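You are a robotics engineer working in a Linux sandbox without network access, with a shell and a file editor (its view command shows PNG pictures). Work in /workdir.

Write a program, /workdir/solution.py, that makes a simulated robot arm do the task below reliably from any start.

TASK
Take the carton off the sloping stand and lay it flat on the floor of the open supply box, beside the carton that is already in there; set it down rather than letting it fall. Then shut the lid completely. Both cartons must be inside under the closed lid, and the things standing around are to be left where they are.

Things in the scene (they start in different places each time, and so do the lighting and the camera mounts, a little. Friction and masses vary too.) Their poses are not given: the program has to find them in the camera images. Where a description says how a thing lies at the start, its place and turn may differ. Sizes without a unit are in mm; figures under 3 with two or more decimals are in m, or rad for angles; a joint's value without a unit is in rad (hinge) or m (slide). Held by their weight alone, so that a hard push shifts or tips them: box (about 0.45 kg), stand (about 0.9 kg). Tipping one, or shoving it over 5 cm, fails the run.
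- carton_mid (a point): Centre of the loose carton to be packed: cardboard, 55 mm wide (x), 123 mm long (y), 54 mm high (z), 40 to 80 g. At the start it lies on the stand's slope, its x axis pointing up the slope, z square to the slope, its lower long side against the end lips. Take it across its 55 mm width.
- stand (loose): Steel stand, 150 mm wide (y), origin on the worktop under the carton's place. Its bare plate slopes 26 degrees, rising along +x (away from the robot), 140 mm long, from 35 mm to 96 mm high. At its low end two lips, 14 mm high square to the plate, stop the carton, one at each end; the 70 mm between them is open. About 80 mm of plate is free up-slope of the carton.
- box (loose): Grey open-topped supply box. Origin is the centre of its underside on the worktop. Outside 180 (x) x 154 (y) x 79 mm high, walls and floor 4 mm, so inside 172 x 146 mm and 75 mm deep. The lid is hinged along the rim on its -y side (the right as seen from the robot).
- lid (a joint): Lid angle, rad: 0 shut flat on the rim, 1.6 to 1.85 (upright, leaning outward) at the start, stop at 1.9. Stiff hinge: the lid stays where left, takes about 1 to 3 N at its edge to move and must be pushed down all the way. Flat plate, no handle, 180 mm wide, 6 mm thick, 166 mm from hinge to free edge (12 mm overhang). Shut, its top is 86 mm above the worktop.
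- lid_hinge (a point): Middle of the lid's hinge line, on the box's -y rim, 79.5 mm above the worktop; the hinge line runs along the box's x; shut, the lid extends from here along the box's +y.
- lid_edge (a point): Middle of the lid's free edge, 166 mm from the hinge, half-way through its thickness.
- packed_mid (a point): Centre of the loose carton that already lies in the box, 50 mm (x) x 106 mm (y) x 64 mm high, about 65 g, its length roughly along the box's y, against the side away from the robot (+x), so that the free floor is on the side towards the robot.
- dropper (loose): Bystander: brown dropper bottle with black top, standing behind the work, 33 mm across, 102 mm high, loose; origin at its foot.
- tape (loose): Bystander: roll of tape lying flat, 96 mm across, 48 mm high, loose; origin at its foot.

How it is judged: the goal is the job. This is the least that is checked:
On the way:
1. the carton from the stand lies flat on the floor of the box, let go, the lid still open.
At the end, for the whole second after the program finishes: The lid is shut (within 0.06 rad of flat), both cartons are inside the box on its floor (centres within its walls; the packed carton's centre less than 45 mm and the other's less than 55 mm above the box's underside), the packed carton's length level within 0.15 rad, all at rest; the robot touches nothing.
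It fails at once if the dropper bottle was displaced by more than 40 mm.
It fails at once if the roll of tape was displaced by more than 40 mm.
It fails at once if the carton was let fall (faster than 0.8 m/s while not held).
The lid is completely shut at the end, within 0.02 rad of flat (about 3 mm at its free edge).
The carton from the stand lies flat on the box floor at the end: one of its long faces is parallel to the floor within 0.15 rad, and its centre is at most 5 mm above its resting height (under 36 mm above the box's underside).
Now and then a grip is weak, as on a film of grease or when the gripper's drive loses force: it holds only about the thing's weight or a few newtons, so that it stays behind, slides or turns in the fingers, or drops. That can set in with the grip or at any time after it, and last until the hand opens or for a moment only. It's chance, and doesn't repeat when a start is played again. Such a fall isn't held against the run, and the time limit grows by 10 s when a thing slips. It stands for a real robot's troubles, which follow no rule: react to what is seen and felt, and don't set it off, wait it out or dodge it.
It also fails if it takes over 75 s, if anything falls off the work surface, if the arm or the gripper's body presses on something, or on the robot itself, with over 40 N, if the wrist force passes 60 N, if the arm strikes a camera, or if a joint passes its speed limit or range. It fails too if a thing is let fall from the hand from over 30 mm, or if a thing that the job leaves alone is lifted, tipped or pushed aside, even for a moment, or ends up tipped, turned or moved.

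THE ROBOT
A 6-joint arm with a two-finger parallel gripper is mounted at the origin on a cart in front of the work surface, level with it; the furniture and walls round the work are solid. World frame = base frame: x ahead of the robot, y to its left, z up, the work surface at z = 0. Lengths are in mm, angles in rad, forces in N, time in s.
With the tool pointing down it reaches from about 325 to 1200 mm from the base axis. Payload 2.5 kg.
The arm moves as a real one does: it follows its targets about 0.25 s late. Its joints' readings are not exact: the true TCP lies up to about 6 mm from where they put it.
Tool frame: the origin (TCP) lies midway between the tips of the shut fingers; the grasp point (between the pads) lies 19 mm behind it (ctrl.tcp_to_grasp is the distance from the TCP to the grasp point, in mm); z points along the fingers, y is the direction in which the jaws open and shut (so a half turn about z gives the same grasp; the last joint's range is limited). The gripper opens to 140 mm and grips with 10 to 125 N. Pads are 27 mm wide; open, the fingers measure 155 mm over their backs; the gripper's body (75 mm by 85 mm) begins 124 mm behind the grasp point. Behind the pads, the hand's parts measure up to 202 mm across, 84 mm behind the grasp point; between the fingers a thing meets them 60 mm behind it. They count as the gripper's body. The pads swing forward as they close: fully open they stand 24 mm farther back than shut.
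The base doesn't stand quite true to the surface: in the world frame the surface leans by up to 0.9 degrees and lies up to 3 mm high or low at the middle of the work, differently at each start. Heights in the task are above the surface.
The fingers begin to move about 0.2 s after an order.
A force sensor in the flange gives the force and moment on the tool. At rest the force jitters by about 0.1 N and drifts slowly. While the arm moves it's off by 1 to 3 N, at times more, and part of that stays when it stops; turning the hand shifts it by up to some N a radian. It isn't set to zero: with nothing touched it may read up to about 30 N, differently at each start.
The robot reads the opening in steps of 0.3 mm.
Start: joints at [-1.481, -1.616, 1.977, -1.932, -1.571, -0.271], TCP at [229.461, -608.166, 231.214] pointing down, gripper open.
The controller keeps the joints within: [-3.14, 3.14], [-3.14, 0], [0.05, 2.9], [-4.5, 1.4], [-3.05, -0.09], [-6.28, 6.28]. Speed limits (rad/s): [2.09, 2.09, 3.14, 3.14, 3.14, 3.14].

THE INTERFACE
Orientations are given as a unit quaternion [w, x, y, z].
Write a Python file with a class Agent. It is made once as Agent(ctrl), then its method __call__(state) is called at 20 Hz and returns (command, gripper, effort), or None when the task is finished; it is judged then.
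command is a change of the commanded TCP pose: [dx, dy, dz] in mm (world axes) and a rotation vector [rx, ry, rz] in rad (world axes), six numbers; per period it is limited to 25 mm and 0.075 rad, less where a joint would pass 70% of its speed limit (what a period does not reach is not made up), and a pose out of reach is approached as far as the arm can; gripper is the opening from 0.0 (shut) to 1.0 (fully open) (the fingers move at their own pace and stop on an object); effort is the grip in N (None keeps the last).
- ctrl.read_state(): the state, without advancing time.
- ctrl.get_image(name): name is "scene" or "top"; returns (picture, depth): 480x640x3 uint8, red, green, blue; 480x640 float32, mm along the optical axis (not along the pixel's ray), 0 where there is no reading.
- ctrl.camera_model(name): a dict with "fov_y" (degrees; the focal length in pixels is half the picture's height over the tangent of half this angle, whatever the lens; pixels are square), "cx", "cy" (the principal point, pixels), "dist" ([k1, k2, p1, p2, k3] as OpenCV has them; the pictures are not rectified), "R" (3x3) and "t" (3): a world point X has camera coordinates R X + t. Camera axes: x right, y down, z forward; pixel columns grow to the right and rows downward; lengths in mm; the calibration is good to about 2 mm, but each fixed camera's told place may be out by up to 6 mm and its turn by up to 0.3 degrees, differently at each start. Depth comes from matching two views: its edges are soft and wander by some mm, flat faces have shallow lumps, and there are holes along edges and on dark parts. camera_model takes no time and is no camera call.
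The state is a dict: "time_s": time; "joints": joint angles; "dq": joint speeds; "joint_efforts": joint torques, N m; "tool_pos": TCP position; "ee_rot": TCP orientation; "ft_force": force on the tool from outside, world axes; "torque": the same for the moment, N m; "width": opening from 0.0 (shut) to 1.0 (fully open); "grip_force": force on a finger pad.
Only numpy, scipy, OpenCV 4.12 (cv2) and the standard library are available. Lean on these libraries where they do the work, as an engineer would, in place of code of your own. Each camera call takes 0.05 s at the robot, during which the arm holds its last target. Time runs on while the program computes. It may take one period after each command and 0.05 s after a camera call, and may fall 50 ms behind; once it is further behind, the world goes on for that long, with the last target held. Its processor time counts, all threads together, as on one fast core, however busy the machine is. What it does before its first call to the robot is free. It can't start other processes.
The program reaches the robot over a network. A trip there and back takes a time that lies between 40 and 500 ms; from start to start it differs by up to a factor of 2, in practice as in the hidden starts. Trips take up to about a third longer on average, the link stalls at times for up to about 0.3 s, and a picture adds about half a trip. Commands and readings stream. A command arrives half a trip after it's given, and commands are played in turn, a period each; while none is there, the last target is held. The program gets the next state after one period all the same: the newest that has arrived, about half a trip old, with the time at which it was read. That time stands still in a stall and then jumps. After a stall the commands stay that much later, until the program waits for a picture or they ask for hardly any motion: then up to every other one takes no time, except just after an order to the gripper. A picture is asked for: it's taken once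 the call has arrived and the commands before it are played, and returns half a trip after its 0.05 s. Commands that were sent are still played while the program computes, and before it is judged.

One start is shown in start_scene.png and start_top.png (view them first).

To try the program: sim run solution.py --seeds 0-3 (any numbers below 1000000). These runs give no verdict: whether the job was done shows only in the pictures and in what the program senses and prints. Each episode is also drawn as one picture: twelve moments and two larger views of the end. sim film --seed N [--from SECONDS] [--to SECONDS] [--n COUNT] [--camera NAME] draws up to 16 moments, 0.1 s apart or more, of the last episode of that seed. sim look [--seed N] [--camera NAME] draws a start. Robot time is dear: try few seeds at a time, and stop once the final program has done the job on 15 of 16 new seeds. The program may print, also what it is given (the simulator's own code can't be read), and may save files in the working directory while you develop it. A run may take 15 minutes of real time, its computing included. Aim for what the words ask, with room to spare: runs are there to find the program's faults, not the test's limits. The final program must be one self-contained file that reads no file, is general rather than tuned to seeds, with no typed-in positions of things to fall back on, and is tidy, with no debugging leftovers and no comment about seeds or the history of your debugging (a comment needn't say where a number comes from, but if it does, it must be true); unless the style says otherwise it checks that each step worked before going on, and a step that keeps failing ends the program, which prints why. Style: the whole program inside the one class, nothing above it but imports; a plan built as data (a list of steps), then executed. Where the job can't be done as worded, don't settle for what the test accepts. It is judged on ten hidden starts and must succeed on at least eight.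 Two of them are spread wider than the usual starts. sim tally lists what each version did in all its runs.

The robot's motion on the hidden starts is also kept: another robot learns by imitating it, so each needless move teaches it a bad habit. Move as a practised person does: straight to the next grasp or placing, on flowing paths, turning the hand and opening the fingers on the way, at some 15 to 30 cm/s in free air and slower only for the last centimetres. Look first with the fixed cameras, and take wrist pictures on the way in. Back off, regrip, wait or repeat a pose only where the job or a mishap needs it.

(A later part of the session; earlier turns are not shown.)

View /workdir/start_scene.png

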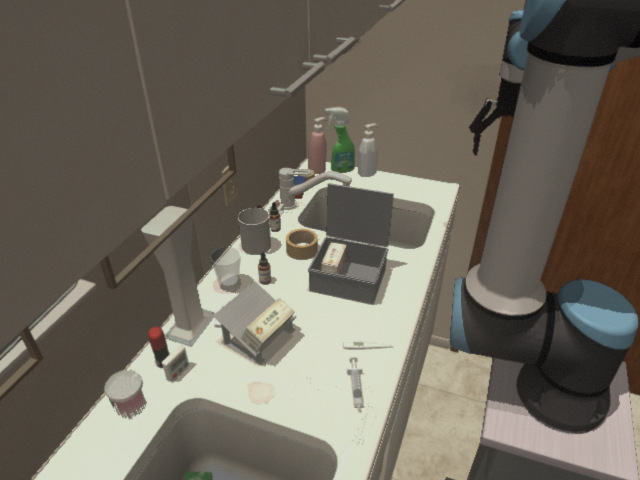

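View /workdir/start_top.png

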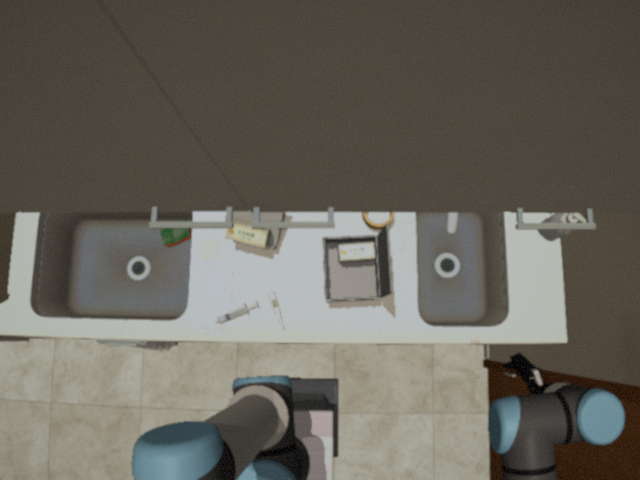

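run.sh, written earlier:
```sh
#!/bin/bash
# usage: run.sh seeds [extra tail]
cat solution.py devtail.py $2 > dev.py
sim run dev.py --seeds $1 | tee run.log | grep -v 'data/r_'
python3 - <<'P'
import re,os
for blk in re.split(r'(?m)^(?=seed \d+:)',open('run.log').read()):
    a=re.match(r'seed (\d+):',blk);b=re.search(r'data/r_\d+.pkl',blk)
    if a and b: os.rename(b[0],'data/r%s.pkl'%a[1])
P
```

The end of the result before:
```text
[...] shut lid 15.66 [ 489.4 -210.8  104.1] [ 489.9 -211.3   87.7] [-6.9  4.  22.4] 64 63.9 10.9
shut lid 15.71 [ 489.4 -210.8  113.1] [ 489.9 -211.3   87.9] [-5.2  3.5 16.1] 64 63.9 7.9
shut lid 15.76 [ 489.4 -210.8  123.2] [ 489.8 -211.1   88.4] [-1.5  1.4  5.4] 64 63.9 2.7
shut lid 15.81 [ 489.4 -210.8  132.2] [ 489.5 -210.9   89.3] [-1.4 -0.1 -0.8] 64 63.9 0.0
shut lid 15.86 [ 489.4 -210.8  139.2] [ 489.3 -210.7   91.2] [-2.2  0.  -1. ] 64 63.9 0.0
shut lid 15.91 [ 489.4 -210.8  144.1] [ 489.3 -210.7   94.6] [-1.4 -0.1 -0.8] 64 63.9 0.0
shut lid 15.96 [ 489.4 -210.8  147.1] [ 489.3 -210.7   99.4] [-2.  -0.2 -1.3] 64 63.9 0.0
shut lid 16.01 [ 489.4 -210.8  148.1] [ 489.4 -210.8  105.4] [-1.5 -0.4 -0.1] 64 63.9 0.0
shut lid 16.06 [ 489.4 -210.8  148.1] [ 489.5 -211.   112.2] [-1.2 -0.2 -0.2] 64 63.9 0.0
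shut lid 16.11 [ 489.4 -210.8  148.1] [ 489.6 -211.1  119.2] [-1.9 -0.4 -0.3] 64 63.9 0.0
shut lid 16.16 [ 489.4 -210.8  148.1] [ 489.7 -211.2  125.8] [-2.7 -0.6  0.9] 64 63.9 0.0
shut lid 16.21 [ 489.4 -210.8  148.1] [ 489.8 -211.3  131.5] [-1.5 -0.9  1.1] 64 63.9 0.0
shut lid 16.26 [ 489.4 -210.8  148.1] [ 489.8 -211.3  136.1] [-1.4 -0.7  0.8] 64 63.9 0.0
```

```bash
cd /workdir && cat -n solution.py
```

```bash
cd /workdir && cat run.sh chk.py stand.py; sim tally | tail -40
```

```text
     1	import itertools
     2	
     3	import cv2
     4	import numpy as np
     5	from scipy.interpolate import BSpline
     6	from scipy.optimize import least_squares
     7	from scipy.spatial import cKDTree
     8	from scipy.spatial.transform import Rotation
     9	
    10	
    11	class Agent:
    12	    """Moves the carton from the sloping stand into the supply box and shuts the lid.
    13	
    14	    Lengths are in mm and poses are 4x4 matrices in the worktop frame: the robot's
    15	    frame, levelled so that the worktop is z = 0. A solid is a (pose, size) cuboid.
    16	    Steps are generators that yield one command a period and raise Fault on failure.
    17	    """
    18	
    19	    class Fault(Exception):
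    20	        """A step did not work; the message says why."""
    21	
    22	    # The things.
    23	    CARTON = np.array([55.0, 123.0, 54.0])
    24	    PACKED = np.array([50.0, 106.0, 64.0])
    25	    SLOPE = np.radians(26)
    26	    RIM, FLOOR, INNER_X = 79.0, 4.0, 86.0
    27	    HINGE = np.array([0.0, -77.0, 79.5])
    28	    LID_LENGTH, LID_BACK = 166.0, 6.5
    29	
    30	    # The robot.
    31	    PERIOD = 0.05
    32	    STROKE = 140.0
    33	    HALF_PAD = 13.5
    34	    SWING = 24.0            # how far the fully open pads stand behind the shut ones
    35	    WRIST = 360.0           # from the TCP back to the middle of the wrist
    36	    WRIST_ROOM = 95.0       # the wrist's housing plus a margin
    37	    FIRM = 7.0              # the least pad force of a sound grip
    38	    GRIP = 12.0             # light, so that the carton slides before a contact gets hard
    39	    WORK_X = 600.0          # the middle of the reach in front of the robot
    40	
    41	    # The motion.
    42	    FAST, SLOW, CREEP = 290.0, 140.0, 8.0
    43	    ACCELERATION = 800.0
    44	    METRIC = np.repeat((1.0, 220.0), 3)     # a turn of 1 rad counts as 220 mm of path
    45	    BUMP = 10.0             # a force against the motion that stops a free move
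    46	    LEAD = 2.7              # how far the target may run ahead of the arm when feeling for contact
    47	    FORK, WIDE = 10.0, 64.0     # openings for turning the lid and for pushing it
    48	    LID_FREE = 1.3          # below this angle a push on the lid does not slide the box
    49	    TRIES = 4
    50	
    51	    def __init__(self, ctrl):
    52	        self.ctrl = ctrl
    53	        self.cameras = {name: self.make_camera(name) for name in ("scene", "top")}
    54	        self.worktop = np.eye(4)
    55	        self.hand_error = np.zeros(3)
    56	        self.opening = self.STROKE
    57	        self.state = ctrl.read_state()
    58	        self.target = self.hand_pose()
    59	        self.unloaded = self.force()
    60	        # Each step: its name, its action, and the remedy that names the step to go on with.
    61	        self.plan = [
    62	            ("survey", self.survey, None),
    63	            ("grasp", self.grasp, self.recover_carton),
    64	            ("carry", self.carry, self.recover_carton),
    65	            ("set down", self.set_down, self.recover_carton),
    66	            ("shut lid", self.shut_lid, self.recover_lid),
    67	        ]
    68	        self.commands = self.execute()
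    69	
    70	    def __call__(self, state):
    71	        self.state = state
    72	        return next(self.commands, None)
    73	
    74	    def execute(self):
    75	        """Run the plan; after a failed step, run its remedy and go on where that says."""
    76	        names = [name for name, _, _ in self.plan]
    77	        failures = dict.fromkeys(names, 0)
    78	        index, failed = 0, False
    79	        while index < len(self.plan):
    80	            name, action, remedy = self.plan[index]
    81	            try:
    82	                if failed and remedy:
    83	                    index = names.index((yield from remedy()))
    84	                else:
    85	                    yield from action()
    86	                    index += 1
    87	                failed = False
    88	            except self.Fault as fault:
    89	                failed = True
    90	                failures[name] += 1
    91	                print(f"{self.state['time_s']:.1f} s, step '{name}': {fault}")
    92	                if failures[name] >= self.TRIES:
    93	                    print(f"Giving up: step '{name}' failed {self.TRIES} times.")
    94	                    return
    95	        print(f"{self.state['time_s']:.1f} s: carton packed, lid shut (seen at {self.box[3]:.3f} rad).")
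    96	
    97	    # ------------------------------------------------------------------ steps
    98	
    99	    def survey(self):
   100	        """Find the worktop, the box, the stand with its carton, and the overhead cabinet."""
   101	        yield self.command(self.target)
   102	        depths = self.look(*self.cameras)
   103	        self.level_cameras(depths)
   104	        grid = self.point_grid("scene", depths["scene"])
   105	        smooth = cv2.blur(grid, (5, 5))
   106	        normals = np.cross(cv2.Sobel(smooth, -1, 0, 1), cv2.Sobel(smooth, -1, 1, 0))
   107	        normals /= np.linalg.norm(normals, axis=2, keepdims=True) + 1e-9
   108	        self.find_box(depths, grid, normals)
   109	        self.find_stand(depths, grid, normals)
   110	        self.find_cabinet(depths["scene"])
   111	        views = [self.view(name, depth, sharp=True) for name, depth in depths.items()]
   112	        points = np.vstack([points for points, _ in views])
   113	        self.scenery = points[self.distance(points, [(self.carton, self.CARTON)]) > 10]
   114	        self.scenery_tree = cKDTree(self.scenery, balanced_tree=False)
   115	
   116	    def grasp(self):
   117	        """Reach for the carton and take it across its width."""
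   118	        goal, opening, tight = self.choose_grasp()
   119	        self.hold = np.linalg.inv(goal) @ self.carton
   120	        self.hold[1, 3] = 0.0
   121	        goal = self.pose(-self.hand_error) @ goal
   122	        distance = np.linalg.norm((goal - self.target)[:3, 3])
   123	        self.opening = opening
   124	        if distance < 250:
   125	            yield from self.set_fingers(opening)
   126	        back = min(np.clip(distance, 80, 120), (self.ceiling(goal) - goal[2, 3]) / -goal[2, 2])
   127	        above = goal @ self.pose((0, 0, -back))
   128	        near = goal @ self.pose((0, 0, -(0.7 if tight else 0.35) * back))
   129	        speed = 0.4 * self.SLOW if tight else self.SLOW
   130	        route = [(pose, self.FAST) for pose in self.over_lid(self.target, above)]
   131	        yield from self.move(route + [(above, self.FAST), (near, speed), (goal, 0.7 * speed)])
   132	        yield from self.set_fingers(0.0)
   133	        if self.holding() and not self.gripping():
   134	            yield from self.set_fingers(self.width() + 12)
   135	            yield from self.set_fingers(0.0)
   136	        if not self.gripping():
   137	            reason = f"no firm hold: the fingers closed to {self.width():.0f} mm"
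   138	            if self.holding():
   139	                yield from self.set_fingers(opening)
   140	            raise self.Fault(reason)
   141	
   142	    def carry(self):
   143	        """Bring the carton over the free floor of the box and see how it sits in the hand."""
   144	        start, hover = self.target, self.hover_pose()
   145	        arch = min(np.linalg.norm((hover - start)[:2, 3]) / 5, 35)
   146	        height = min(hover[2, 3] + arch, self.ceiling(hover))
   147	        rise = max(height - start[2, 3], 0)
   148	        # The carton goes straight up until it is clear of whatever it lay against.
   149	        straight = np.clip(self.RIM - self.underside(start @ self.hold), 0, rise)
   150	        route = [(self.raised(start, np.clip(2 * straight - rise, 0.1 * rise, 0.9 * rise)), self.SLOW),
   151	                 (self.raised(start, rise), self.FAST),
   152	                 (self.raised(hover, height - hover[2, 3]), self.FAST), (hover, self.FAST)]
   153	        yield from self.move(route, carrying=True)
   154	        yield from self.settle(8, carrying=True)
   155	        self.see_hold()
   156	
   157	    def set_down(self):
   158	        """Lower the carton until the floor bears it, let go, and see that it lies flat."""
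   159	        place, hover = self.place_pose(), self.hover_pose()
   160	        hang = self.FLOOR - self.underside(place @ self.hold)
   161	        # The larger the correction of the aim, the higher above the rim it is finished.
   162	        blend = np.clip(40 - 2 * np.linalg.norm((hover - self.target)[:2, 3]), 2, 40)
   163	        route = [(self.raised(hover, -blend / 5), self.SLOW), (self.raised(hover, -blend), self.SLOW),
   164	                 (self.raised(place, hang + 5), 0.7 * self.SLOW)]
   165	        yield from self.move(route, carrying=True)
   166	        # A carton that hangs askew is pressed harder, so that it turns flat between the pads.
   167	        yield from self.press(hang + 11, 3.5 if hang < 4 else 10.0, carrying=True)
   168	        yield from self.set_fingers(self.CARTON[0] + 11)
   169	        views = self.without_hand(self.look("scene"))
   170	        self.see_carton(views, [self.hand_pose() @ self.hold], around=self.target[:3, 3])
   171	        if not self.carton_is_packed():
   172	            raise self.Fault("the carton does not lie flat on the floor of the box")
   173	
   174	    def shut_lid(self):
   175	        """Straddle the lid's edge, swing it past upright, push it down and press it home."""
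   176	        angle = self.box[3]
   177	        if angle > self.LID_FREE:
   178	            turning = np.linspace(angle - 0.1, self.LID_FREE, 5)
   179	            route = self.route_to_lid()
   180	            route += [(self.lid_hand(tilt, self.FORK), 0.8 * self.FAST, self.FORK) for tilt in turning]
   181	            angle = self.LID_FREE - 0.2
   182	        else:
   183	            route = [(self.lid_hand(angle, self.WIDE) @ self.pose((0, 0, -55)), self.SLOW, self.WIDE)]
   184	        route += [(self.lid_hand(tilt, self.WIDE), np.interp(tilt, (0.1, 0.5), (140, 240)), self.WIDE)
   185	                  for tilt in np.linspace(max(angle, 0.1), 0.1, 8)]
   186	        shut = self.lid_hand(0.0, self.WIDE)
   187	        yield from self.move(route + [(self.raised(shut, 4.5), 0.7 * self.SLOW)])
   188	        seated = yield from self.press(20, 6.0)
   189	        gap = self.hand_pose()[2, 3] - shut[2, 3]
   190	        yield from self.move([(self.raised(self.target, 60), 0.7 * self.FAST)])
   191	        yield from self.settle(15)
   192	        self.see_box(self.without_hand(self.look("scene")), lid_angles=(0.0, 0.15, 0.3))
   193	        if not seated or gap > 12 or self.box[3] > 0.02:
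   194	            raise self.Fault(f"the lid is not seated (felt: {seated}, seen at {self.box[3]:.2f} rad)")
   195	
   196	    # --------------------------------------------------------------- remedies
   197	
   198	    def recover_carton(self):
   199	        """Carry on with a carton that is still held; otherwise back off and find it."""
   200	        if self.holding():
   201	            yield from self.settle(2)
   202	            return "carry"
   203	        back = (self.RIM + 65 - self.target[2, 3]) / -self.target[2, 2]
   204	        if back > 10:
   205	            yield from self.move([(self.target @ self.pose((0, 0, -back)), 1.5 * self.SLOW)])
   206	        yield from self.settle(3)
   207	        depths = self.look(*self.cameras)
   208	        self.see_hand(depths["scene"])
   209	        views = self.without_hand(depths)
   210	        self.see_box(views, lid_angles=(self.box[3],))
   211	        self.see_carton(views)
   212	        return "shut lid" if self.carton_is_packed() else "grasp"
   213	
   214	    def recover_lid(self):
   215	        """Back off and see where the box and its lid are now."""
   216	        yield from self.set_fingers(self.WIDE)
   217	        back = np.clip(self.RIM + self.LID_LENGTH + 30 - self.target[2, 3], 0, 60)
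   218	        yield from self.move([(self.target @ self.pose((0, 0, -back)), self.FAST)])
   219	        yield from self.settle(2)
   220	        self.see_box(self.without_hand(self.look(*self.cameras)), lid_angles=np.arange(0, 1.9, 0.15))
   221	        return "shut lid"
   222	
   223	    # --------------------------------------------------------------- planning
   224	
   225	    def choose_grasp(self):
   226	        """The grasp nearest to a square, central one that has room: (pose, opening, is it tight)."""
   227	        solids = self.box_solids(self.box) + [self.plate]
   228	        obstacles = np.vstack([self.scenery] + [self.lattice(solid) for solid in solids])
   229	        obstacles = obstacles[np.linalg.norm(obstacles - self.carton[:3, 3], axis=1) < 280]
   230	        options = []
   231	        for quarter, pitch in itertools.product(range(4), np.linspace(-0.9, 0.9, 7)):
   232	            face = self.carton @ self.pose(turn=(0, quarter * np.pi / 2, 0))
   233	            up = (face @ self.pose(turn=(pitch, 0, 0)))[:3, 2]
   234	            if up[2] < 0.7 or up[0] > 0.35:
   235	                continue
   236	            for shift, depth, opening in itertools.product((0, -20, 20), (13, 2), (106, 90, 76)):
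   237	                cost = abs(shift) / 16 + 6 * abs(pitch) + (13 - depth) / 8 + (106 - opening) / 10 + 5 * (1 - up[2])
   238	                options.append((cost, face @ self.pose((0, shift, 0), (pitch, 0, 0)), depth, opening))
   239	        ample, best_score, best = 8.0, -np.inf, None
   240	        for cost, frame, depth, opening in sorted(options, key=lambda option: option[0]):
   241	            if ample - cost < best_score:
   242	                break
   243	            # Aiming a little up the slope lets the lower finger meet the carton first.
   244	            uphill = frame[2, 0] * (opening - self.CARTON[0]) / 4.5
   245	            goal = frame @ self.pose((uphill, 0, -depth)) @ self.pointing_down(frame)
   246	            hand = self.hand_solids(goal, opening)
   247	            room = min(self.distance(obstacles, hand).min(), ample,
   248	                       min(self.corners(finger)[:, 2].min() for finger in hand[:2]))
   249	            if room > -3 and room - cost > best_score:
   250	                best_score, best = room - cost, (goal, opening, room < ample or opening < 106)
   251	        if best is None:
   252	            raise self.Fault("there is no room for the fingers beside the carton")
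   253	        return best
   254	
   255	    def place_pose(self):
   256	        """The hand pose that puts the held carton in the middle of the box's free floor."""
   257	        box = self.box_pose()
   258	        packed_side = self.box[4] - self.PACKED[0] / 2 - 1
   259	        spot = box @ self.pose(((packed_side - self.INNER_X) / 2, 0, self.FLOOR + self.CARTON[2] / 2))
   260	        down = self.pointing_down(box)
< truncated lines 261-538 >
...eras to agree on its place."""
   539	        scales = (1, 1, 0.01, 0.01, 1, 1)
   540	        scene, top = (self.view(name, depths[name], sharp=False) for name in ("scene", "top"))
   541	        for patch in self.patches(self.in_reach(grid, 110, 260) & (normals[..., 1] > 0.6), 300):
   542	            points = grid[patch].astype(float)
   543	            middle = points.mean(axis=0)
   544	            normal = np.linalg.svd(points - middle, full_matrices=False)[2][2]
   545	            normal *= np.sign(normal[1])
   546	            lid = self.pose(middle, (0, 0, np.arctan2(-normal[0], normal[1])))
   547	            if 130 < np.ptp(self.local(lid, points)[:, 0]) < 215 and middle[2] > 150:
   548	                break
   549	        else:
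   550	            raise self.Fault("the open lid is not seen")
   551	        angle = np.pi / 2 + np.arcsin(normal[2])
   552	        x, y, _, _ = lid @ (0, -self.HINGE[1] - (middle[2] - self.HINGE[2]) / np.tan(angle), 0, 1)
   553	        guess = (x, y, np.arctan2(lid[1, 0], lid[0, 0]), angle, self.INNER_X - 32, 0)
   554	        by_scene = self.fit([scene], self.box_solids, guess, scales)
   555	        by_top = self.fit([top], self.box_solids, by_scene, scales, gates=(25, 15, 10))
   556	        if self.support([scene], self.box_solids(by_scene)[:4]) < 400:
   557	            raise self.Fault("the box is not seen under its lid")
   558	        # The cabinet can hide the box from the top camera.
   559	        if (abs(by_top - by_scene)[:3] > (25, 25, 0.1)).any():
   560	            by_top = by_scene
   561	        apart = (by_top - by_scene)[:2]
   562	        for name, share in (("scene", 0.5), ("top", -0.5)):
   563	            self.cameras[name]["pose"] = self.pose((*share * apart, 0)) @ self.cameras[name]["pose"]
   564	        self.box = (by_scene + by_top) / 2
   565	        self.box[2:4] += 0.25 * (by_scene - by_top)[2:4]
   566	
   567	    def find_stand(self, depths, grid, normals):
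   568	        """Find the stand by its slope, and the carton as what rises above the plate."""
   569	        sloping = (abs(normals[..., 2] - np.cos(self.SLOPE)) < 0.07) & (normals[..., 0] < -0.15)
   570	        patches = self.patches(self.in_reach(grid, 40, 125) & sloping, 100)
   571	        if not patches:
   572	            raise self.Fault("the stand is not seen")
   573	        normal = normals[patches[0]].mean(axis=0)
   574	        yaw = np.arctan2(-normal[1], -normal[0])
   575	        slope = self.pose(grid[patches[0]].mean(axis=0), (0, 0, yaw)) @ self.pose(turn=(0, -self.SLOPE, 0))
   576	        views = [self.view(name, depth, sharp=True) for name, depth in depths.items()]
   577	        points = views[0][0]
   578	        near = self.local(slope, points)
   579	        inside = (abs(near[:, 0] + 40) < 75) & (abs(near[:, 1]) < 95) & (near[:, 2] > -15)
   580	        top = inside & (near[:, 2] > np.percentile(near[inside, 2], 97) - 10)
   581	        x, y, z = np.median(points[top], axis=0) - slope[:3, 2] * self.CARTON[2] / 2
   582	
   583	        def solids(v):
   584	            carton = self.pose(v[:3], (0, 0, v[3])) @ self.pose(turn=(0, -self.SLOPE, 0))
   585	            return [(carton, self.CARTON), (carton @ self.pose((v[4], v[5], -29)), (140, 150, 4))]
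   586	
   587	        (self.carton, _), self.plate = solids(self.fit(views, solids, (x, y, z, yaw, 38, 0), (1, 1, 1, 0.01, 1, 1)))
   588	        if self.support(views, [(self.carton, self.CARTON)]) < 300:
   589	            raise self.Fault("the carton is not seen on the stand")
   590	
   591	    def find_cabinet(self, depth):
   592	        """How far forward and how low the wall cabinet hangs over the work."""
   593	        points = self.view("scene", depth, True, 520, 800)[0]
   594	        points = points[(points[:, 0] > 400) & (abs(points[:, 1]) < 450)]
   595	        if len(points) < 200:
   596	            self.cabinet_front = self.cabinet_bottom = np.inf
   597	        else:
   598	            self.cabinet_front, _, self.cabinet_bottom = np.percentile(points, 0.2, axis=0)
   599	
   600	    def see_box(self, views, lid_angles):
   601	        """Refit the box and its lid, from the likeliest of the given lid angles."""
   602	        guesses = [np.r_[self.box[:3], angle] for angle in lid_angles]
   603	
   604	        def solids(v):
   605	            return self.box_solids(np.r_[v, self.box[4:]])[:-1]
   606	
   607	        guess = max(guesses, key=lambda v: self.support(views, solids(v)[-1:], 12))
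   608	        seen = self.fit(views, solids, guess, (1, 1, 0.01, 0.01))
   609	        self.box[3] = seen[3]
   610	        # The unobstructed first look stands, unless the box has clearly moved since.
   611	        if (abs(seen[:3] - self.box[:3]) > (6, 4, 0.04)).any():
   612	            self.box[:3] = seen[:3]
   613	
   614	    def see_hand(self, depth):
   615	        """Measure how far the hand is seen, along its jaws, from where the joints put it."""
   616	        hand = self.hand_pose()
   617	        points = self.local(hand, self.view("scene", depth, False, high=400)[0])
   618	        linkage = points[(abs(points - (0, 0, -128)) < (28, 100, 38)).all(axis=1), 1]
   619	        if len(linkage) > 200:
   620	            self.hand_error = hand[:3, 1] * np.clip(np.percentile(linkage, (3, 97)).mean(), -9, 9)
   621	
   622	    def see_hold(self):
   623	        """Measure the carton in the hand: it may have slid, or turned between the pads."""
   624	        views = self.without_hand(self.look("scene"))
   625	        hand = self.hand_pose()
   626	        pads = hand @ self.pose((0, 0, -self.ctrl.tcp_to_grasp))
   627	        guesses = [pads @ self.pose((0, 0, slide), (0, turn, 0)) @ np.linalg.inv(pads) @ hand @ self.hold
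   628	                   for slide, turn in itertools.product((0, 20), (0, -0.5, 0.5, -1, 1))]
   629	        self.see_carton(views, guesses, around=hand[:3, 3], axes=hand[:3, 1:2])
   630	        hold = np.linalg.inv(hand) @ self.carton
   631	        # A slight turn is the depth's error rather than the carton's.
   632	        if abs(hold[2, 1]) < 0.13:
   633	            hold[:3, :3] = np.round(hold[:3, :3])
   634	        self.hold = hold
   635	
   636	    def see_carton(self, views, guesses=None, around=None, axes=np.eye(3)):
   637	        """Fit the carton to the points that nothing else explains, turning it about the given axes."""
   638	        loose = []
   639	        for points, eye in views:
   640	            if around is not None:
   641	                points = points[np.linalg.norm(points - around, axis=1) < 115]
   642	            points = points[self.distance(points, self.box_solids(self.box) + [self.plate]) > 7]
   643	            loose.append((points[self.scenery_tree.query(points, distance_upper_bound=7)[0] > 7], eye))
   644	        points = np.vstack([points for points, _ in loose])
   645	        if len(points) < 100:
   646	            raise self.Fault("the carton is not seen")
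   647	        if guesses is None:
   648	            crowd = cKDTree(points).query_ball_point(points[::10], 60, return_length=True)
   649	            points = points[np.linalg.norm(points - points[::10][crowd.argmax()], axis=1) < 95]
   650	            guesses = self.carton_guesses(points)
   651	        size = self.CARTON - (3, 0, 0)  # a sharp view trims the carton's outline
   652	        scales = [1, 1, 1] + [0.02] * axes.shape[1]
   653	        best = 0
   654	        for guess in guesses:
   655	            def solids(v):
   656	                return [(self.moved(guess, np.r_[v[:3], axes @ v[3:]]), size)]
   657	
   658	            fitted = solids(self.fit(loose, solids, np.zeros(len(scales)), scales, gates=(30, 12)))
   659	            support = self.support(loose, fitted)
   660	            if support > best:
   661	                best, self.carton = support, fitted[0][0]
   662	            if best > 0.9 * len(points):
   663	                break
   664	        if best < max(80, 0.5 * len(points)):
   665	            raise self.Fault("the carton is not recognised")
   666	
   667	    def carton_guesses(self, points):
   668	        """Poses along the points' main directions, in several rolls."""
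   669	        middle = points.mean(axis=0)
   670	        guesses = []
   671	        for length in np.linalg.svd(points - middle, full_matrices=False)[2][:2]:
   672	            across = np.cross(length, (0, 0, 1))
   673	            across /= np.linalg.norm(across)
   674	            frame = self.pose(middle - (0, 8, 18))
   675	            frame[:3, :3] = np.column_stack([across, length, np.cross(across, length)])
   676	            guesses += [frame @ self.pose(turn=(0, roll, 0)) for roll in (0, -0.5, 0.5)]
   677	        return guesses
   678	
   679	    def fit(self, views, solids, guess, scales, gates=(22, 10)):
   680	        """The parameters with which solids(parameters) best matches the views."""
   681	        values = np.array(guess, float)
   682	        for gate in gates:
   683	            near = []
   684	            for points, eye in views:
   685	                points = points[np.linalg.norm(points - solids(values)[0][0][:3, 3], axis=1) < 330]
   686	                points = points[abs(self.face_gap(points, eye, solids(values))) < gate]
   687	                near.append((points[::len(points) // 900 + 1], eye))
   688	            if sum(len(points) for points, _ in near) < 30:
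   689	                break
   690	            values = least_squares(
   691	                lambda v: np.concatenate([self.face_gap(points, eye, solids(v)) for points, eye in near]),
   692	                values, x_scale=scales, loss="soft_l1", f_scale=2.5, max_nfev=12, ftol=1e-3).x
   693	        return values
   694	
   695	    def support(self, views, solids, tolerance=5):
   696	        """How many points lie on the solids."""
   697	        return sum(np.count_nonzero(abs(self.face_gap(points, eye, solids)) < tolerance) for points, eye in views)
   698	
   699	    @staticmethod
   700	    def patches(mask, least):
   701	        """The mask's connected patches, largest first."""
   702	        _, labels, stats, _ = cv2.connectedComponentsWithStats(mask.astype(np.uint8), connectivity=4)
   703	        areas = stats[:, cv2.CC_STAT_AREA]
   704	        return [labels == label for label in np.argsort(-areas) if label and areas[label] > least]
   705	
   706	    # --------------------------------------------------------------- geometry
   707	
   708	    def box_pose(self):
   709	        return self.pose((*self.box[:2], 0), (0, 0, self.box[2]))
   710	
   711	    def lid_edge(self, angle):
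   712	        """The middle of the lid's outer free edge, in the box's frame."""
   713	        return (self.pose(self.HINGE, (angle, 0, 0)) @ (0, self.LID_LENGTH, self.LID_BACK, 1))[:3]
   714	
   715	    def box_solids(self, values):
   716	        """Four walls, the lid and the packed carton, from the box's place, turn, lid angle and contents."""
   717	        x, y, yaw, angle, packed_x, packed_y = values
   718	        box = self.pose((x, y, 0), (0, 0, yaw))
   719	        walls = [(box @ self.pose((0, side * 75, self.RIM / 2)), (180, 4, self.RIM)) for side in (1, -1)]
   720	        walls += [(box @ self.pose((side * 88, 0, self.RIM / 2)), (4, 154, self.RIM)) for side in (1, -1)]
   721	        lid = box @ self.pose(self.HINGE, (angle, 0, 0)) @ self.pose((0, self.LID_LENGTH / 2, self.LID_BACK - 3))
   722	        packed = box @ self.pose((packed_x, packed_y, self.FLOOR + self.PACKED[2] / 2))
   723	        return walls + [(lid, (180, self.LID_LENGTH, 6)), (packed, self.PACKED)]
   724	
   725	    def hand_solids(self, hand, opening):
   726	        """The two fingers, their linkage and the gripper's body."""
   727	        solids = [(hand @ self.pose((0, side * (opening / 2 + 5.5), -39)), (27, 11, 72)) for side in (1, -1)]
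   728	        return solids + [(hand @ self.pose((0, 0, -130)), (38, max(opening + 64, 125), 110)),
   729	                         (hand @ self.pose((0, 0, -220)), (85, 85, 155))]
   730	
   731	    def face_gap(self, points, eye, solids):
   732	        """Each point's signed distance from the nearest face turned to the camera, edge-on faces aside."""
   733	        best = np.full(len(points), 1e6)
   734	        for pose, size in solids:
   735	            half, inside, seen_from = np.divide(size, 2), self.local(pose, points).T, self.local(pose, eye)
   736	            beyond = np.maximum(abs(inside) - half[:, None], 0) ** 2
   737	            for axis in np.flatnonzero(abs(seen_from) > half + 0.12 * np.linalg.norm(seen_from)):
   738	                height = inside[axis] * np.sign(seen_from[axis]) - half[axis]
   739	                gap = np.copysign(np.sqrt(height ** 2 + beyond[axis - 1] + beyond[axis - 2]), height)
   740	                best = np.where(abs(gap) < abs(best), gap, best)
   741	        return best
   742	
   743	    def distance(self, points, solids):
   744	        """Each point's distance from the nearest solid, negative inside it."""
   745	        best = np.full(len(points), 1e6)
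   746	        for pose, size in solids:
   747	            beyond = np.ascontiguousarray((abs(self.local(pose, points)) - np.divide(size, 2)).T)
   748	            outside = np.linalg.norm(np.maximum(beyond, 0), axis=0)
   749	            best = np.minimum(best, outside + np.minimum(beyond.max(axis=0), 0))
   750	        return best
   751	
   752	    @staticmethod
   753	    def lattice(solid, spacing=8):
   754	        """A lattice of points that fills a solid."""
   755	        pose, size = solid
   756	        axes = [np.linspace(-side / 2, side / 2, int(side / spacing) + 2) for side in size]
   757	        return np.stack(np.meshgrid(*axes), axis=-1).reshape(-1, 3) @ pose[:3, :3].T + pose[:3, 3]
   758	
   759	    def corners(self, solid):
   760	        return self.lattice(solid, np.inf)
   761	
   762	    @staticmethod
   763	    def pose(position=(0, 0, 0), turn=(0, 0, 0)):
   764	        pose = np.eye(4)
   765	        pose[:3, :3] = cv2.Rodrigues(np.array(turn, float))[0]
   766	        pose[:3, 3] = position
   767	        return pose
   768	
   769	    @staticmethod
   770	    def change(start, goal):
   771	        """The shift and the turn, in worktop axes, from one pose to another."""
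   772	        return np.r_[(goal - start)[:3, 3], Rotation.from_matrix(goal[:3, :3] @ start[:3, :3].T).as_rotvec()]
   773	
   774	    def moved(self, pose, change):
   775	        """The pose shifted by change[:3] and turned in place by change[3:], in worktop axes."""
   776	        result = self.pose(pose[:3, 3] + change[:3], change[3:])
   777	        result[:3, :3] = result[:3, :3] @ pose[:3, :3]
   778	        return result
   779	
   780	    def raised(self, pose, height):
   781	        return self.pose((0, 0, height)) @ pose
   782	
   783	    @staticmethod
   784	    def local(pose, points):
   785	        return (points - pose[:3, 3]) @ pose[:3, :3]
```

```text
#!/bin/bash
# usage: run.sh seeds [extra tail]
cat solution.py devtail.py $2 > dev.py
sim run dev.py --seeds $1 | tee run.log | grep -v 'data/r_'
python3 - <<'P'
import re,os
for blk in re.split(r'(?m)^(?=seed \d+:)',open('run.log').read()):
    a=re.match(r'seed (\d+):',blk);b=re.search(r'data/r_\d+.pkl',blk)
    if a and b: os.rename(b[0],'data/r%s.pkl'%a[1])
P
import sys,pickle,numpy as np
from scipy.spatial.transform import Rotation as Rot
from solution import Agent
np.set_printoptions(linewidth=200,precision=1,suppress=True)
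A=Agent.__new__(Agent)
def fk(q):
    d=[180.7,0,0,174.15,119.85,116.55];a=[0,-612.7,-571.55,0,0,0];al=[np.pi/2,0,0,np.pi/2,-np.pi/2,0];T=A.pose(turn=(0,0,np.pi));o=[]
    for i in range(6): T=T@A.pose((0,0,d[i]),(0,0,q[i]))@A.pose((a[i],0,0),(al[i],0,0));o.append(T)
    return o
for s in sys.argv[1:]:
    r=pickle.load(open('data/r%s.pkl'%s,'rb'));Wi=np.linalg.inv(r['worktop']);box=r['marks'][0][2]['box'];sol=A.box_solids(box[:6])
    lid=A.lattice(sol[4],5);walls=np.vstack([A.lattice(x,4) for x in sol[:4]]);pk=A.lattice(sol[5],4)
    cab=[(A.pose((585+200,0,628+300)),(400,3000,600)),(A.pose((570,0,660)),(44,3000,18))]
    m={};peak={};f0=None;H=[];sl=None
    hold=[d['hold'] for n,t,d,k in r['marks'] if 'hold' in d]
    for ph,st,T,o in r['log']:
        h=A.pose(st['tool_pos']);h[:3,:3]=Rot.from_quat(st['ee_rot'],scalar_first=True).as_matrix();h=Wi@h;H.append((st['time_s'],*h[:3,3]))
        F=[Wi@x for x in fk(st['joints'])]
        pts=np.array([F[4][:3,3]-F[4][:3,2]*25,F[4][:3,3],F[3][:3,3],F[2][:3,3]+F[2][:3,2]*39])
        def up(k,v): m[k]=min(m.get(k,1e9),v)
        up('cab',A.distance(pts,cab).min()-58)
        hs=A.hand_solids(h,st['width']*140)
        if ph!='shut lid': up('lid_'+ph[:3],A.distance(lid,hs).min())
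        else:
            q=A.local(A.pose((*box[:2],0),(0,0,box[2])),h[:3,3])
            if sl is None and st['width']*140<55: sl=1
            if sl is None: up('lid_over',A.distance(lid,hs).min())
        if ph=='carry' and hold: up('rim',A.distance(walls,[(h@hold[0],A.CARTON)]).min())
        if f0 is None or ph!=f0[0]: f0=(ph,r['log'][20][1]['ft_force'])
        peak[ph]=max(peak.get(ph,0),np.linalg.norm(st['ft_force']-f0[1]))
    print(s,{k:round(v) for k,v in m.items()},'peak',{k:round(v) for k,v in peak.items()})
    L=[x for x in r['log'] if x[0]=='shut lid']
    A.box=box;A.cabinet_front=552;A.target=T;shut=A.lid_hand(0,64)[2,3]
    b1=r['marks'][-1][2]['box'];lean=np.arcsin(np.clip((box[0]+95-552)/360,0,.7))
    print('   box',box[:2],'moved',(b1-box)[:2],'%.3f lid %.2f -> %.3f'%((b1-box)[2],box[3],b1[3]),'hold',hold[-1][:3,3] if hold else '', 'lidz %.1f'%(min((Wi@np.r_[x[1]['tool_pos'],1])[2] for x in L[30:])-shut) if len(L)>30 else '',[(n,round(t,1)) for n,t,d,k in r['marks']])
    for n,t,d,k in r['marks']:
        if n=='set down': print('   placed',A.local(A.pose((*box[:2],0),(0,0,box[2])),d['carton'][:3,3]),'tilt %.2f %.2f'%tuple(d['carton'][2,:2]),'floor tcp %.1f'%d['target'][2,3], 'pred %.1f'%(31+d['hold'][2,3]))
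import sys
from replay import *
for s in sys.argv[1:]:
    r,a=start(s);P0=a.plate[0];sol=lambda v:[(a.moved(P0,np.r_[v[:2],0,0,0,v[2]]),a.plate[1])]
    L=[x for x in r['log'] if x[0] in('grasp','carry')];i=[k for k,x in enumerate(L) if x[1]['grip_force']>3][0]
    f=np.array([x[1]['ft_force'] for x in L[i:i+8]])-np.mean([x[1]['ft_force'] for x in L[i-6:i-2]],0);f=f@P0[:3,:3]
    print(s,'peak slope/along/normal',f[np.linalg.norm(f,axis=1).argmax()],'first',f[0])
versions 1-3: 19 runs
version 4, dev.py: 1 runs, on seeds 0; peak wrist force 49 N, highest fall 0 mm, largest shift of a thing to be left alone 1 mm
version 5, dev.py: 4 runs, on seeds 1-4; peak wrist force 32 N, highest fall 0 mm, largest shift of a thing to be left alone 2 mm
version 6, dev.py: 6 runs, on seeds 5-10; peak wrist force 28 N, highest fall 0 mm, largest shift of a thing to be left alone 2 mm
version 7, dev.py: 4 runs, on seeds 11-14; peak wrist force 26 N, highest fall 91 mm, largest shift of a thing to be left alone 2 mm
version 8, dev.py: 6 runs, on seeds 15-20; peak wrist force 80 N, highest fall 55 mm, largest shift of a thing to be left alone 2 mm
version 9, dev.py: 4 runs, on seeds 21-24; peak wrist force 64 N, highest fall 46 mm, largest shift of a thing to be left alone 1 mm
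version 10, dev.py: 2 runs, on seeds 25-26; peak wrist force 29 N, highest fall 0 mm, largest shift of a thing to be left alone 3 mm
version 11, dev.py: 2 runs, on seeds 27-28; peak wrist force 27 N, highest fall 0 mm, largest shift of a thing to be left alone 1 mm
version 12, solution.py: 16 runs, on seeds 1000-1015; peak wrist force 32 N, highest fall 0 mm, largest shift of a thing to be left alone 2 mm
version 13, dev.py: 1 runs, on seeds 1008; peak wrist force 23 N, highest fall 0 mm, largest shift of a thing to be left alone 2 mm
version 14, dev.py: 4 runs, on seeds 10,25,1008,1015; peak wrist force 60 N, highest fall 0 mm, largest shift of a thing to be left alone 0 mm
version 15, dev.py: 3 runs, on seeds 4,10,1008; peak wrist force 27 N, highest fall 0 mm, largest shift of a thing to be left alone 0 mm
The program as it stands hasn't run.
```

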